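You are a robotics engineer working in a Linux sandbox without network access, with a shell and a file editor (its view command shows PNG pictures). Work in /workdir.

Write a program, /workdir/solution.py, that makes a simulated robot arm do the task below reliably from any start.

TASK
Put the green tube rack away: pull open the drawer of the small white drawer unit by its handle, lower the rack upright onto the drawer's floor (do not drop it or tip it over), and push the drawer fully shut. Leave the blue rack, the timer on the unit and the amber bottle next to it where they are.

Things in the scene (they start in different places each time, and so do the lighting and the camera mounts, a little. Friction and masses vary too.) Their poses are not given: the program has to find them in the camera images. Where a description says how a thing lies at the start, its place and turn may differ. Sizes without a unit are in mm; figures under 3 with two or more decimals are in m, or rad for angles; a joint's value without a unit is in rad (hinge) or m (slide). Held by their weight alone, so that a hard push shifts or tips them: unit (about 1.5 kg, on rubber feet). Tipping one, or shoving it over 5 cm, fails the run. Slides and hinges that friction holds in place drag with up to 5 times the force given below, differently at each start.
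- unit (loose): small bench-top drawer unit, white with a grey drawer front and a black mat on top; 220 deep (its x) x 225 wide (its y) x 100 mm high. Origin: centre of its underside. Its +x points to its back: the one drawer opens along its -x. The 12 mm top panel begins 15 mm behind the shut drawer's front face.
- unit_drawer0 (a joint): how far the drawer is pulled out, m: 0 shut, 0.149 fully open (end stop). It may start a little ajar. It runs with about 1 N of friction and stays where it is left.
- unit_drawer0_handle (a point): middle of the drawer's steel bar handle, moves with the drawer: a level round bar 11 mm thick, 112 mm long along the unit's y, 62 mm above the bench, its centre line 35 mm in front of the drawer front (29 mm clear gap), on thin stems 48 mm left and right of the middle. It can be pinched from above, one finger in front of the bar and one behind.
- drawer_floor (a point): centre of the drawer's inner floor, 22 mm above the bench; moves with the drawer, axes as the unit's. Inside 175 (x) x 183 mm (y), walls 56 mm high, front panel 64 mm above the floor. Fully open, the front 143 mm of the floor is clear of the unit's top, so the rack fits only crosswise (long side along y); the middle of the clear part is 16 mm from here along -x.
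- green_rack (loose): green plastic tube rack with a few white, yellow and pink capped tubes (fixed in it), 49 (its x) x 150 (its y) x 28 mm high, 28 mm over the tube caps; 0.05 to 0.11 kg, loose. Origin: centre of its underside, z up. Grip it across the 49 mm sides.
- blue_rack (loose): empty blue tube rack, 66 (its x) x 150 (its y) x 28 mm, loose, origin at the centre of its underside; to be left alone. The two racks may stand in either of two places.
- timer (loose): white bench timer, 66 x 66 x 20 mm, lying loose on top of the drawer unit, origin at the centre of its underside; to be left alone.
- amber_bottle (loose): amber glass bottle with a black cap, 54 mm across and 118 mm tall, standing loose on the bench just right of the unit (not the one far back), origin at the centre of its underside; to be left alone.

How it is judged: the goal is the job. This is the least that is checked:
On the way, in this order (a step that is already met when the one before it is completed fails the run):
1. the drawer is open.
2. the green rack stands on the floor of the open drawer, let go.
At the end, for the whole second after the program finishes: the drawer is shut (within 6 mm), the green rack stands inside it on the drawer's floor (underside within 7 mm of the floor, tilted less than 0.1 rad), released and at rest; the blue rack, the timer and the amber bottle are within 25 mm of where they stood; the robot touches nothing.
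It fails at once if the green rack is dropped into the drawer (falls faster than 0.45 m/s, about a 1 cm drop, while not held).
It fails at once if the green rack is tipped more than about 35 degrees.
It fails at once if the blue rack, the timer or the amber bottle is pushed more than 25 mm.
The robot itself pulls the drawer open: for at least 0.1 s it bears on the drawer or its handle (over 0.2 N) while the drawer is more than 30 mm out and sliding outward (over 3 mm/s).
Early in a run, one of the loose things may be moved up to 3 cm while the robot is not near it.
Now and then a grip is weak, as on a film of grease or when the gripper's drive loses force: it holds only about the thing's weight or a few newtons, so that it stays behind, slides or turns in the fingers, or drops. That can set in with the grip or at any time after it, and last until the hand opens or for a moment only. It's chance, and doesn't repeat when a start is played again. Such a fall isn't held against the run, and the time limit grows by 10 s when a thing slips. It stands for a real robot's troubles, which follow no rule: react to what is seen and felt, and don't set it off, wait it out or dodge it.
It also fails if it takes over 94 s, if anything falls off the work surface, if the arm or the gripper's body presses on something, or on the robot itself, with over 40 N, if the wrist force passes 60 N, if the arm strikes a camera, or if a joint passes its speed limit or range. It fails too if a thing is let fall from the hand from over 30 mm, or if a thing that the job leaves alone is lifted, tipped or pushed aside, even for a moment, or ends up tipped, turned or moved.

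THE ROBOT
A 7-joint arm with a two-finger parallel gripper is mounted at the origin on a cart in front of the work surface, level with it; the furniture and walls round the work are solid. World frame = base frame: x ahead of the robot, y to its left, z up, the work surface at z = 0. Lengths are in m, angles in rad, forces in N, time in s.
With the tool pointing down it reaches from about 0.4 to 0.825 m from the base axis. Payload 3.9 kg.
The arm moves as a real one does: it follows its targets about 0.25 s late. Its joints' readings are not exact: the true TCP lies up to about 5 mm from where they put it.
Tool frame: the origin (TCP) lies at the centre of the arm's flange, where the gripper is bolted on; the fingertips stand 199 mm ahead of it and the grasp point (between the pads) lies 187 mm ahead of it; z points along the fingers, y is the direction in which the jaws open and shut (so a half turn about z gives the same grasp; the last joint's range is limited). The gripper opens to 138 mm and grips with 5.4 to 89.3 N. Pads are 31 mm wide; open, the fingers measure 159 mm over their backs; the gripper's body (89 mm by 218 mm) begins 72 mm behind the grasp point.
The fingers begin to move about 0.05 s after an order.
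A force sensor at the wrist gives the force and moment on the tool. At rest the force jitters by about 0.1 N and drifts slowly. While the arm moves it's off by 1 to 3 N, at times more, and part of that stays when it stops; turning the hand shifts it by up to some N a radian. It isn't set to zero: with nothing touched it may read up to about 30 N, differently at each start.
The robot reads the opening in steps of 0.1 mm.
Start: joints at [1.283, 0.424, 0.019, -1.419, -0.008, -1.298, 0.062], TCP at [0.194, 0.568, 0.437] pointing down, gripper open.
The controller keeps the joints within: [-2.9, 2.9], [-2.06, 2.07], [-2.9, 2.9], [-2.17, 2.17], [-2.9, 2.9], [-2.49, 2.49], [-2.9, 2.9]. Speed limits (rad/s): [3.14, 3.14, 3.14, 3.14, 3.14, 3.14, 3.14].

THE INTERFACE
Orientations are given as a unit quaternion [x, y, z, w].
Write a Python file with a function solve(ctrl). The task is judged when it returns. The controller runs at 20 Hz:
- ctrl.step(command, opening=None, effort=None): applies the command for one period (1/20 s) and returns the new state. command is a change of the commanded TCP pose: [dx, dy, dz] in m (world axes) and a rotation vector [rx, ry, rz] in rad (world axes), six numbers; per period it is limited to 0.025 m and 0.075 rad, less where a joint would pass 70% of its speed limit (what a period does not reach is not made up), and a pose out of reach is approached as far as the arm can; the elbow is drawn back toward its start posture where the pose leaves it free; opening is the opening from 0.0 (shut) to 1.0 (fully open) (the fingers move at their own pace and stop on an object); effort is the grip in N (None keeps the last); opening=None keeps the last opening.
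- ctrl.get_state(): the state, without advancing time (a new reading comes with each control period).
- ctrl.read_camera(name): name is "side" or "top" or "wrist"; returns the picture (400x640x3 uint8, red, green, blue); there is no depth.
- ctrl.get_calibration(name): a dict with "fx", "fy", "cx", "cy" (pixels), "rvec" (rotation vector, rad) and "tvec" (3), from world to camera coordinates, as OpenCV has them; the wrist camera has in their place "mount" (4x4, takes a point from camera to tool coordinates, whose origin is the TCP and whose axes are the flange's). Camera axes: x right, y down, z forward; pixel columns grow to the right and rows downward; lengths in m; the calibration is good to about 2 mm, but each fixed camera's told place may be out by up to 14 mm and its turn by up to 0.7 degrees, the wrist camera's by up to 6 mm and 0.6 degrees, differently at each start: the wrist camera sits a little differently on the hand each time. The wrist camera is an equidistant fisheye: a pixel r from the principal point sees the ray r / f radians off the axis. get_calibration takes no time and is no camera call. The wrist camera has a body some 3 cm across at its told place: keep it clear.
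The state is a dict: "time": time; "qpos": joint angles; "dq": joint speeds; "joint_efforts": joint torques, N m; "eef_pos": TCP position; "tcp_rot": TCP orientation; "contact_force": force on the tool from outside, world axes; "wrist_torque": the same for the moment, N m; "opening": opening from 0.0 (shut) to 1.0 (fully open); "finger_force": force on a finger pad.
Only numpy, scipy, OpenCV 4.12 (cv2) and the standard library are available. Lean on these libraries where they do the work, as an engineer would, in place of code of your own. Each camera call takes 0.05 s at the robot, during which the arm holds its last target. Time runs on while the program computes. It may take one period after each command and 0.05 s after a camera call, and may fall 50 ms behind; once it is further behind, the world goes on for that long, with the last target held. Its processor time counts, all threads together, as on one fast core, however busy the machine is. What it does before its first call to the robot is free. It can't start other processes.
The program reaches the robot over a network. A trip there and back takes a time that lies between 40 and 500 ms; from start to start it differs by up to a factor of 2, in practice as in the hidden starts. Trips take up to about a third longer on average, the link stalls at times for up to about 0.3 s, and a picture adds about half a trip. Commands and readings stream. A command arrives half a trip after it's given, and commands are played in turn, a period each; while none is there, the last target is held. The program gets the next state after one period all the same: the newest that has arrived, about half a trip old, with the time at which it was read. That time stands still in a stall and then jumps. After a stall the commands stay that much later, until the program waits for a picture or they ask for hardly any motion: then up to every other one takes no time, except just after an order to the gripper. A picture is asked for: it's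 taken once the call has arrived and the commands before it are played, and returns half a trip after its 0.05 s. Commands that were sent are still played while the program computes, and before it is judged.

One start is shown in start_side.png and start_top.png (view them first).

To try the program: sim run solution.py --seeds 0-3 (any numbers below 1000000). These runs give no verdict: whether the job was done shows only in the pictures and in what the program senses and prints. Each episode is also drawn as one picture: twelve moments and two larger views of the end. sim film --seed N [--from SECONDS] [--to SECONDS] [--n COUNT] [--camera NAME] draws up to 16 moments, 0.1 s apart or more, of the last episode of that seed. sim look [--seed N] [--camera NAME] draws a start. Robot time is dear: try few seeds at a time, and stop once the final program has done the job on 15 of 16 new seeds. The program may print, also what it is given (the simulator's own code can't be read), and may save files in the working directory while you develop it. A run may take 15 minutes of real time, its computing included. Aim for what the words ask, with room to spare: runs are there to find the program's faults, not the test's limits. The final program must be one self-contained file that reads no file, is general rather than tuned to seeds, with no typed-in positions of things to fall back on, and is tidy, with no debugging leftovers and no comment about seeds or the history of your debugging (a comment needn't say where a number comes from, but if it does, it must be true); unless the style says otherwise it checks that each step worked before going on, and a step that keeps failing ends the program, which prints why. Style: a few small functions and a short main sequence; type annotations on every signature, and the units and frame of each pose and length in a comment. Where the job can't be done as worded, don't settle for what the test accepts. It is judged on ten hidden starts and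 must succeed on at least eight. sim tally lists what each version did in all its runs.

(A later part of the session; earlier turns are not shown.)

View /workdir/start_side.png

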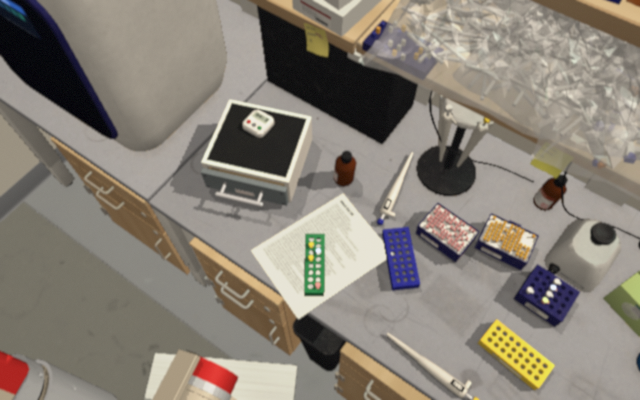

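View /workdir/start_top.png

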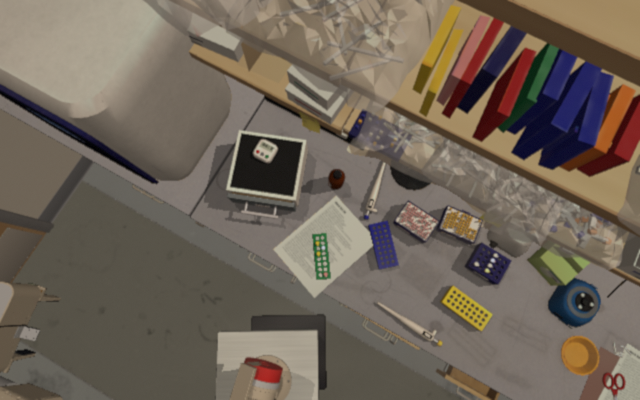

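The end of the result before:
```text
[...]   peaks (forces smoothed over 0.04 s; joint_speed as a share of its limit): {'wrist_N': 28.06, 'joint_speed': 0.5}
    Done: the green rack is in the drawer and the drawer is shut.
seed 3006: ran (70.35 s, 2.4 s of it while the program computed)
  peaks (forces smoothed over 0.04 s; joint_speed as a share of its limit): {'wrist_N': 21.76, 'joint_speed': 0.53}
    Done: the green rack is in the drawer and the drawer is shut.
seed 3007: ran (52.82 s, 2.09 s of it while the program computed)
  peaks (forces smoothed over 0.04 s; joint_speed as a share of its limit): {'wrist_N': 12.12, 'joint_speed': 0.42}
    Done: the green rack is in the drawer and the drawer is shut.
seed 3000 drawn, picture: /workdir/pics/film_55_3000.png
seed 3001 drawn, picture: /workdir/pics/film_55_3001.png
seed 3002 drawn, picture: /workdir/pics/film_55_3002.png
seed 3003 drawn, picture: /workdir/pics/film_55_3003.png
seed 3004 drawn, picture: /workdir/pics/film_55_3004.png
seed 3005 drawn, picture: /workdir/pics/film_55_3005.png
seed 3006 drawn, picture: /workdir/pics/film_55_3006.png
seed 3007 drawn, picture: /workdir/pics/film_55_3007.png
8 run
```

```bash
cd /workdir; sim run solution.py --seeds 3008-3015 > f2.txt; grep -v printed f2.txt; python3 -c "
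import cv2,numpy as np
cv2.imwrite('m.png',np.vstack([cv2.imread(f'pics/film_55_{s}.png')[:675] for s in (3002,3005,3006)]))"
```

View /workdir/m.png

```text
seed 3008: ran (82.85 s, 2.62 s of it while the program computed)
  peaks (forces smoothed over 0.04 s; joint_speed as a share of its limit): {'wrist_N': 19.77, 'joint_speed': 0.52}
    Done: the green rack is in the drawer and the drawer is shut.
seed 3009: ran (52.41 s, 2.1 s of it while the program computed)
  peaks (forces smoothed over 0.04 s; joint_speed as a share of its limit): {'wrist_N': 11.83, 'joint_speed': 0.54}
    Done: the green rack is in the drawer and the drawer is shut.
seed 3010: ran (56.71 s, 2.09 s of it while the program computed)
  peaks (forces smoothed over 0.04 s; joint_speed as a share of its limit): {'wrist_N': 22.91, 'joint_speed': 0.55}
    Done: the green rack is in the drawer and the drawer is shut.
seed 3011: ran (54.94 s, 2.15 s of it while the program computed)
  peaks (forces smoothed over 0.04 s; joint_speed as a share of its limit): {'wrist_N': 12.82, 'joint_speed': 0.55}
    Done: the green rack is in the drawer and the drawer is shut.
seed 3012: ran (52.55 s, 2.04 s of it while the program computed)
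  peaks (forces smoothed over 0.04 s; joint_speed as a share of its limit): {'wrist_N': 11.36, 'joint_speed': 0.43}
    Done: the green rack is in the drawer and the drawer is shut.
seed 3013: ran (54.44 s, 2.08 s of it while the program computed)
  peaks (forces smoothed over 0.04 s; joint_speed as a share of its limit): {'wrist_N': 13.12, 'joint_speed': 0.54}
    Done: the green rack is in the drawer and the drawer is shut.
seed 3014: ran (53.78 s, 2.13 s of it while the program computed)
  peaks (forces smoothed over 0.04 s; joint_speed as a share of its limit): {'wrist_N': 12.63, 'joint_speed': 0.5}
    Done: the green rack is in the drawer and the drawer is shut.
seed 3015: ran (71.22 s, 2.62 s of it while the program computed)
  peaks (forces smoothed over 0.04 s; joint_speed as a share of its limit): {'wrist_N': 15.9, 'joint_speed': 0.54}
    Done: the green rack is in the drawer and the drawer is shut.
seed 3008 drawn, picture: /workdir/pics/film_63_3008.png
seed 3009 drawn, picture: /workdir/pics/film_63_3009.png
seed 3010 drawn, picture: /workdir/pics/film_63_3010.png
seed 3011 drawn, picture: /workdir/pics/film_63_3011.png
seed 3012 drawn, picture: /workdir/pics/film_63_3012.png
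seed 3013 drawn, picture: /workdir/pics/film_63_3013.png
seed 3014 drawn, picture: /workdir/pics/film_63_3014.png
seed 3015 drawn, picture: /workdir/pics/film_63_3015.png
8 run
```

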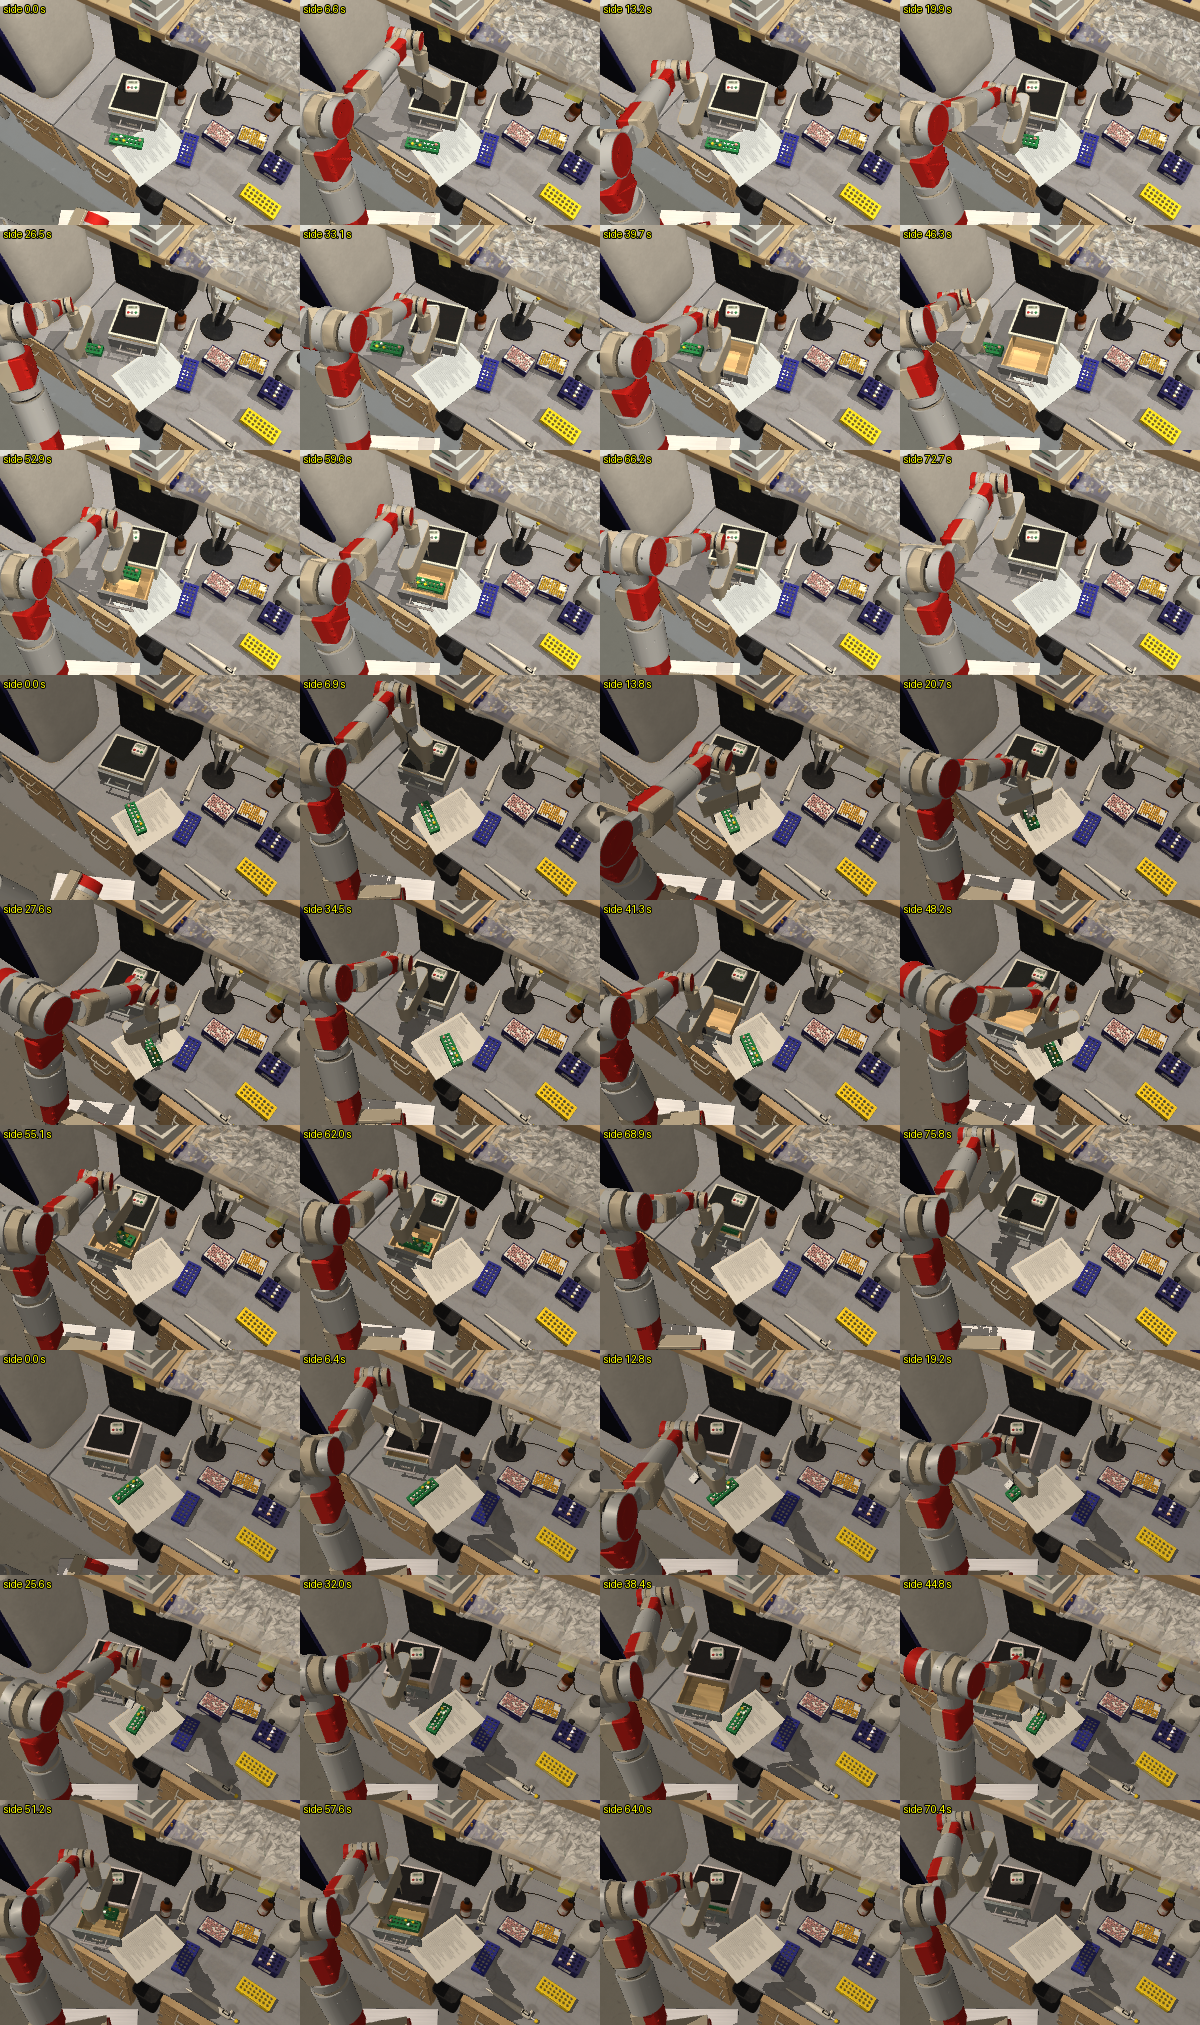

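```bash
cd /workdir; python3 -c "
import cv2,numpy as np,glob
T=[]
for s in range(3000,3016):
    im=cv2.imread(glob.glob(f'pics/film_*_{s}.png')[0]);fr=lambda k:im[k//4*225:k//4*225+225,k%4*300:k%4*300+300][40:200,70:230]
    a,b,c=fr(0),fr(2),fr(11)
    t=cv2.resize(np.hstack([a,c,cv2.convertScaleAbs(cv2.absdiff(a,c),alpha=3),cv2.convertScaleAbs(cv2.absdiff(b,c),alpha=3)]),None,fx=1.5,fy=1.5,interpolation=2)
    T.append(cv2.putText(t,str(s),(3,230),0,.7,(255,255,255),2))
cv2.imwrite('m.png',np.vstack([np.hstack(T[i:i+2]) for i in range(0,16,2)]))
cv2.imwrite('m2.png',np.vstack([cv2.imread(f'pics/film_63_{s}.png')[:675] for s in (3008,3010,3015)]))"
```

View /workdir/m.png

View /workdir/m2.png

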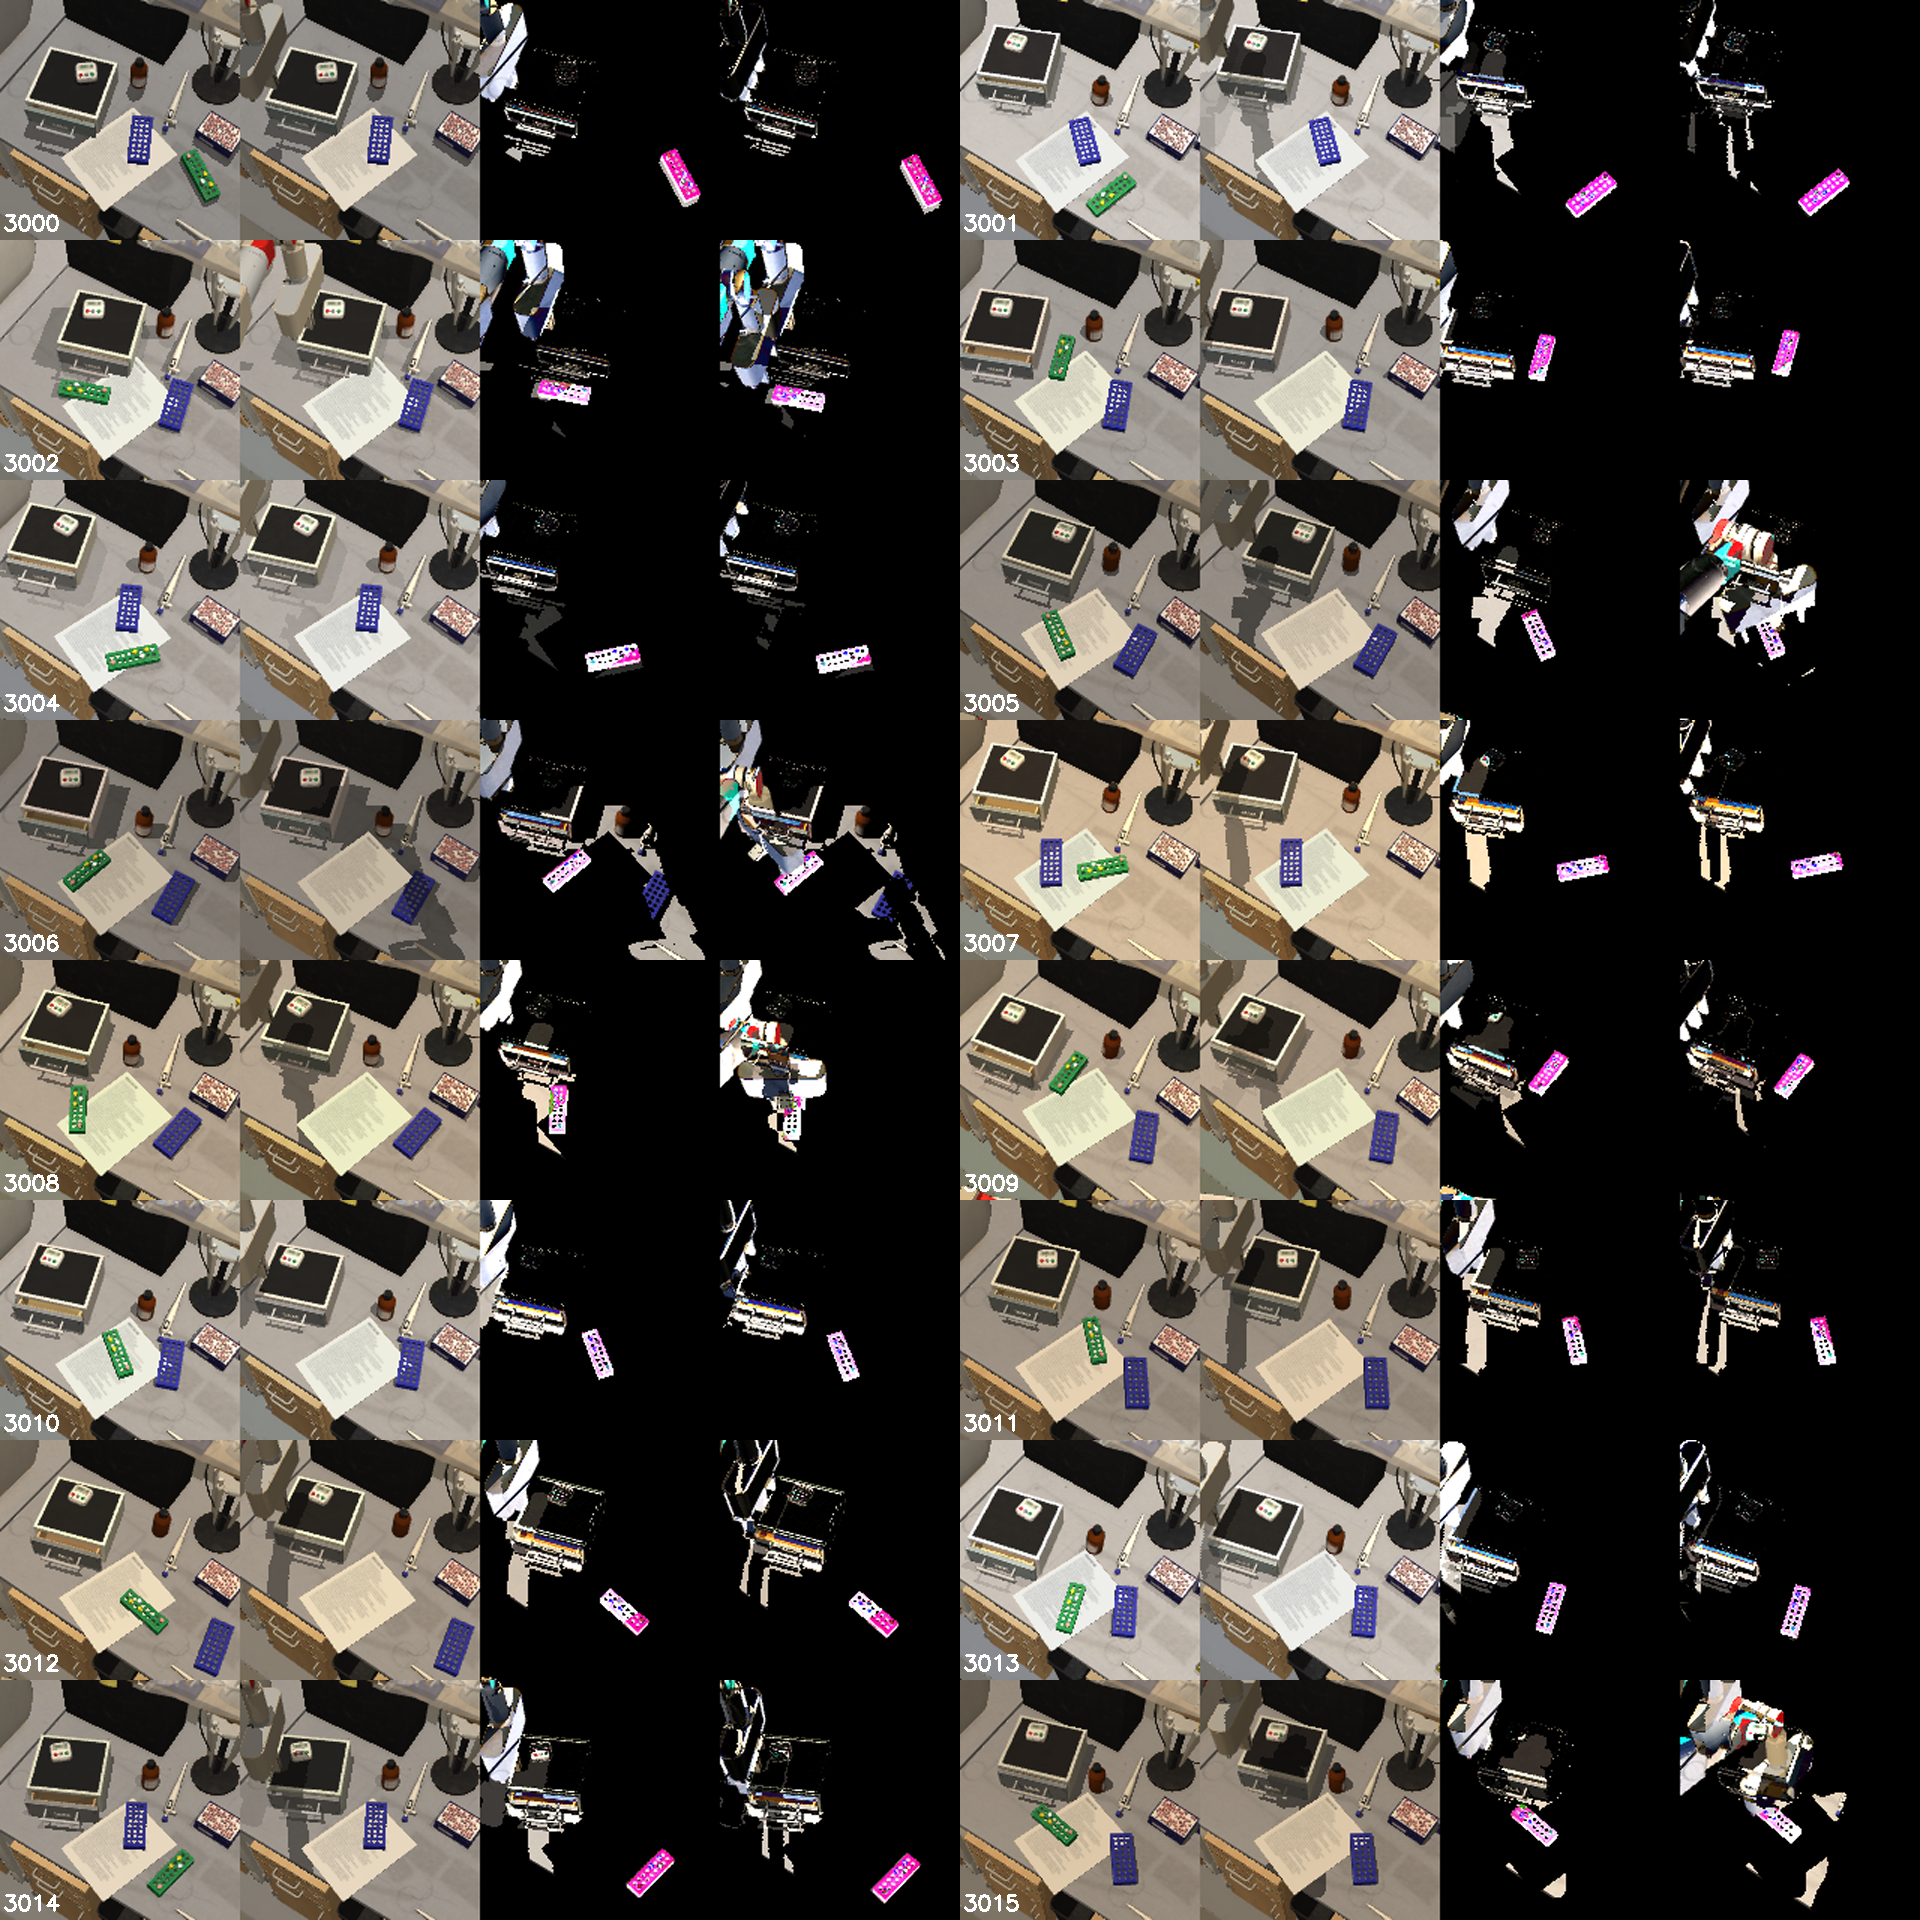

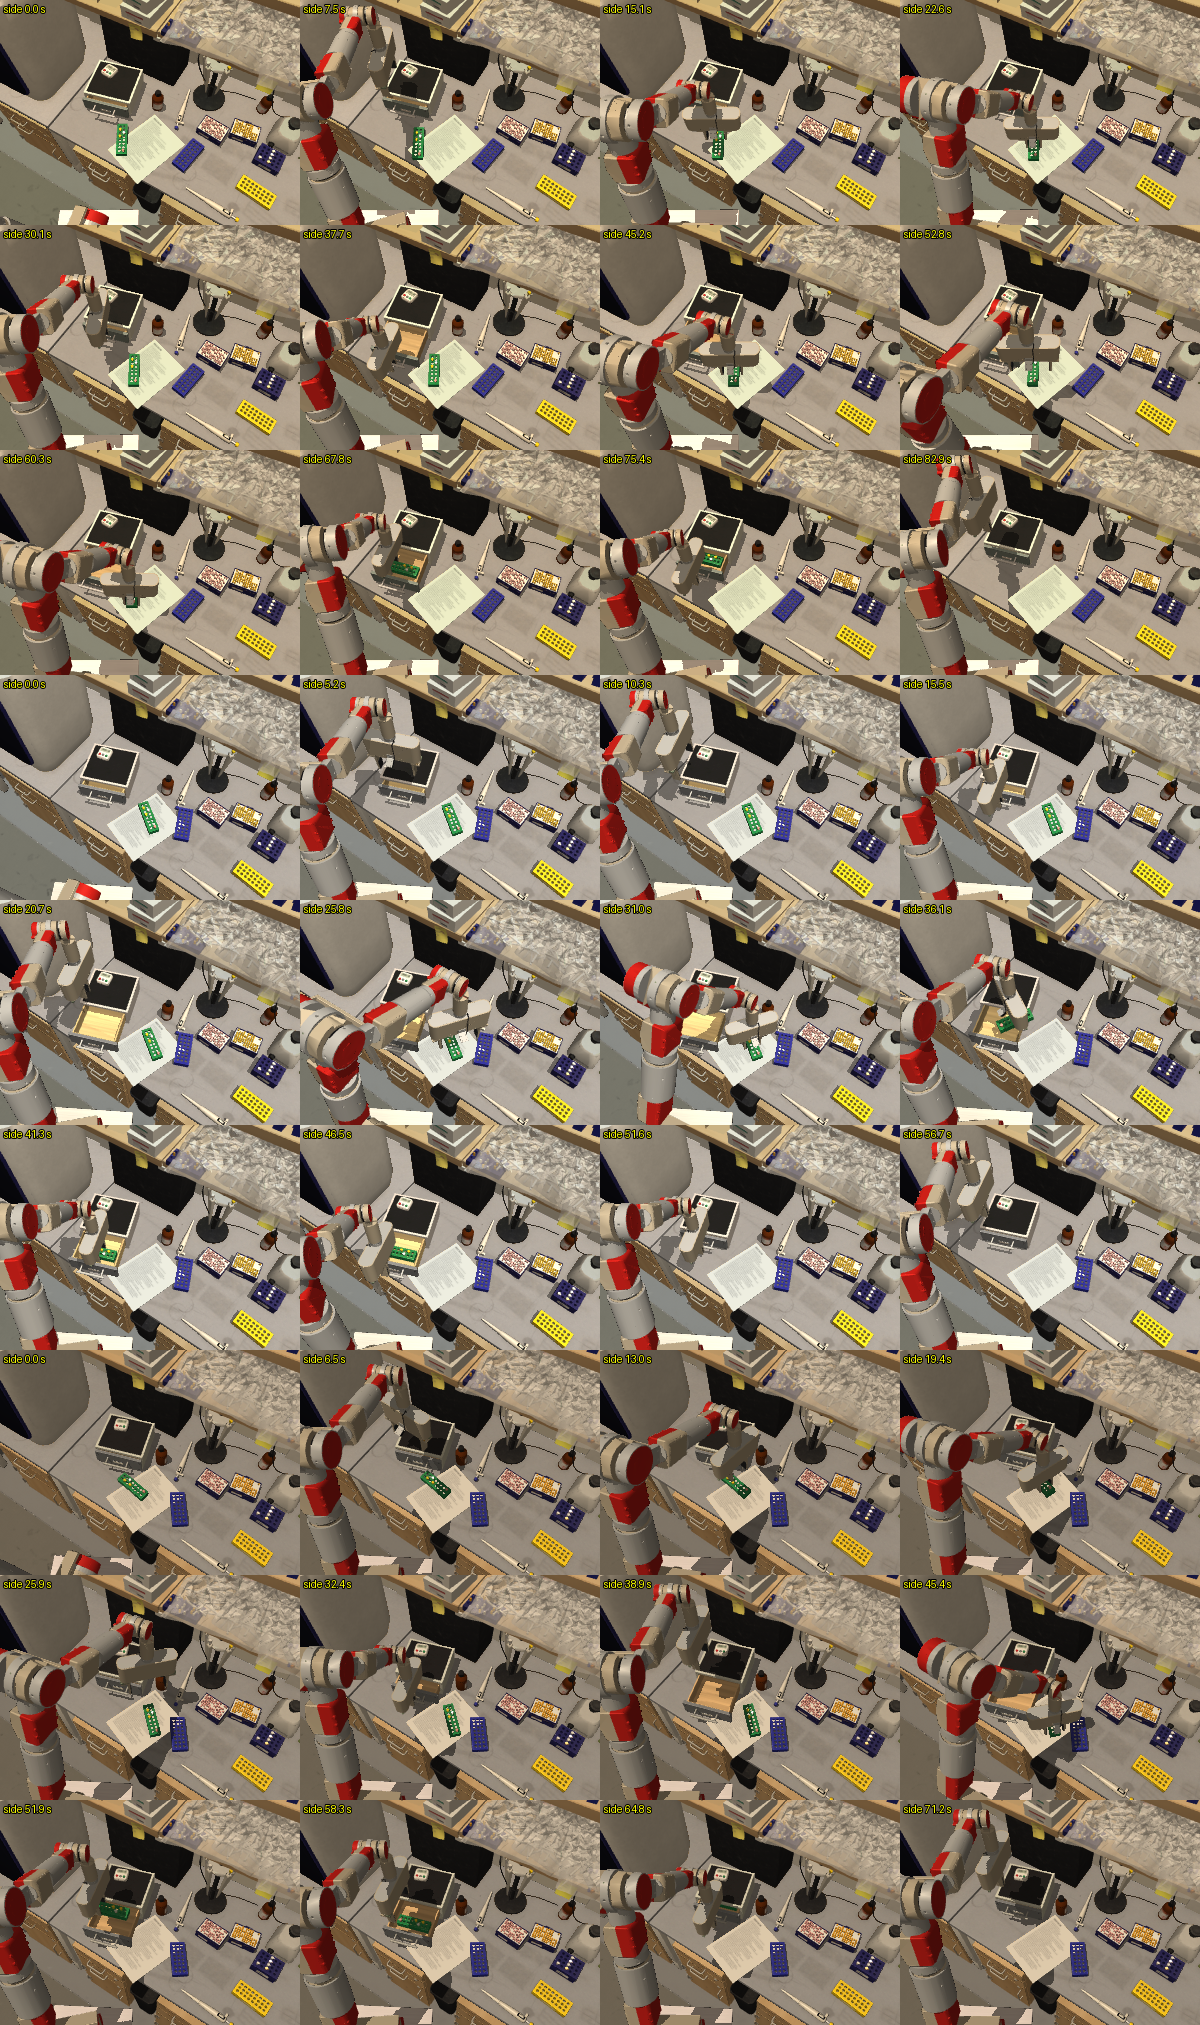

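```bash
cd /workdir; cp $(sim film --seed 3008 --from 47 --to 52 --n 12 --camera wrist | awk '{print $2}') pics/regrasp.png; sim tally | tail -22; mkdir -p scratch; mv a?.py cmp.py dev.py drop.py ed.py pk.py probe* sh.py tr.py traced.py *.txt m.png m2.png data scratch/; rm -rf __pycache__; ls; wc -l solution.py; grep -n -i -e dbg -e seed -e 'open(' -e 'print(' solution.py; python3 - <<'E'
import ast
t=ast.parse(open('solution.py').read())
print([f.name for f in ast.walk(t) if isinstance(f,ast.FunctionDef) and (f.returns is None or any(a.annotation is None and a.arg!='self' for a in f.args.args))])
used={n.id for n in ast.walk(t) if isinstance(n,ast.Name) and isinstance(n.ctx,ast.Load)}
print({n.id for n in ast.walk(t) if isinstance(n,ast.Name)}-used,[f.name for f in t.body if isinstance(f,ast.FunctionDef) and f.name not in used])
E
```

View /workdir/pics/regrasp.png

```text
versions 1-5: 13 runs
version 6, dev.py: 8 runs, on seeds 100-107; peak wrist force 20 N, highest fall 2 mm, largest shift of a thing to be left alone 128 mm
version 7, dev.py: 4 runs, on seeds 103,105-107; peak wrist force 16 N, highest fall 1 mm, largest shift of a thing to be left alone 16 mm
version 8, dev.py: 3 runs, on seeds 103,106-107; peak wrist force 21 N, highest fall 1 mm, largest shift of a thing to be left alone 1 mm
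version 9, drop.py: 1 runs, on seeds 104; peak wrist force 11 N, highest fall 37 mm, largest shift of a thing to be left alone 292 mm
version 10, drop.py: 1 runs, on seeds 105; peak wrist force 16 N, highest fall 36 mm, largest shift of a thing to be left alone 1 mm
version 11, drop.py: 1 runs, on seeds 104; peak wrist force 12 N, highest fall 71 mm, largest shift of a thing to be left alone 0 mm
version 12, drop.py: 1 runs, on seeds 20; peak wrist force 12 N, highest fall 73 mm, largest shift of a thing to be left alone 0 mm
version 13, drop.py: 1 runs, on seeds 104; peak wrist force 9 N, highest fall 31 mm, largest shift of a thing to be left alone 49 mm
version 14, dev.py: 4 runs, on seeds 21,29,39,95; peak wrist force 18 N, highest fall 1 mm, largest shift of a thing to be left alone 1 mm
version 15, solution.py: 8 runs, on seeds 2000-2007; peak wrist force 22 N, highest fall 1 mm, largest shift of a thing to be left alone 1 mm
version 16, dev.py: 1 runs, on seeds 2000; peak wrist force 6 N, highest fall 0 mm, largest shift of a thing to be left alone 0 mm
version 17, solution.py as it stands: 17 runs, on seeds 2000,3000-3015; peak wrist force 28 N, highest fall 1 mm, largest shift of a thing to be left alone 2 mm
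pics
scratch
solution.py
start_side.png
start_top.png
710 solution.py
708:        print("Done: the green rack is in the drawer and the drawer is shut.")
710:        print(f"Stopped: {failure}.")
[]
{'_', 'every'} ['solve']
```

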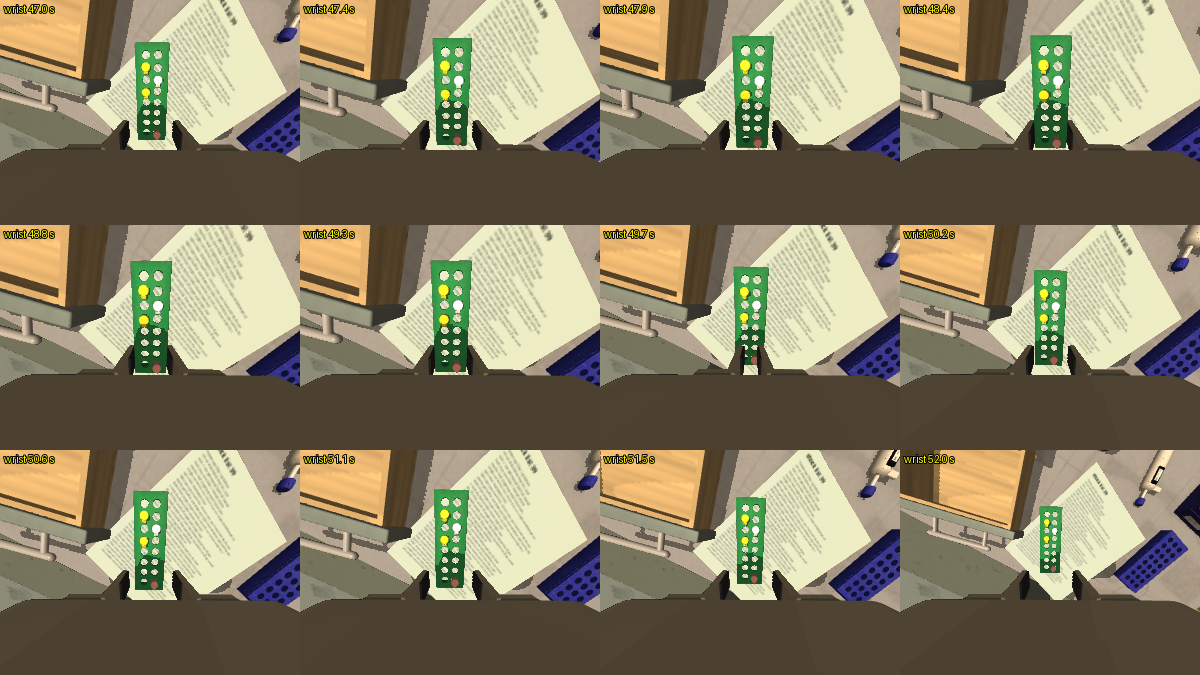

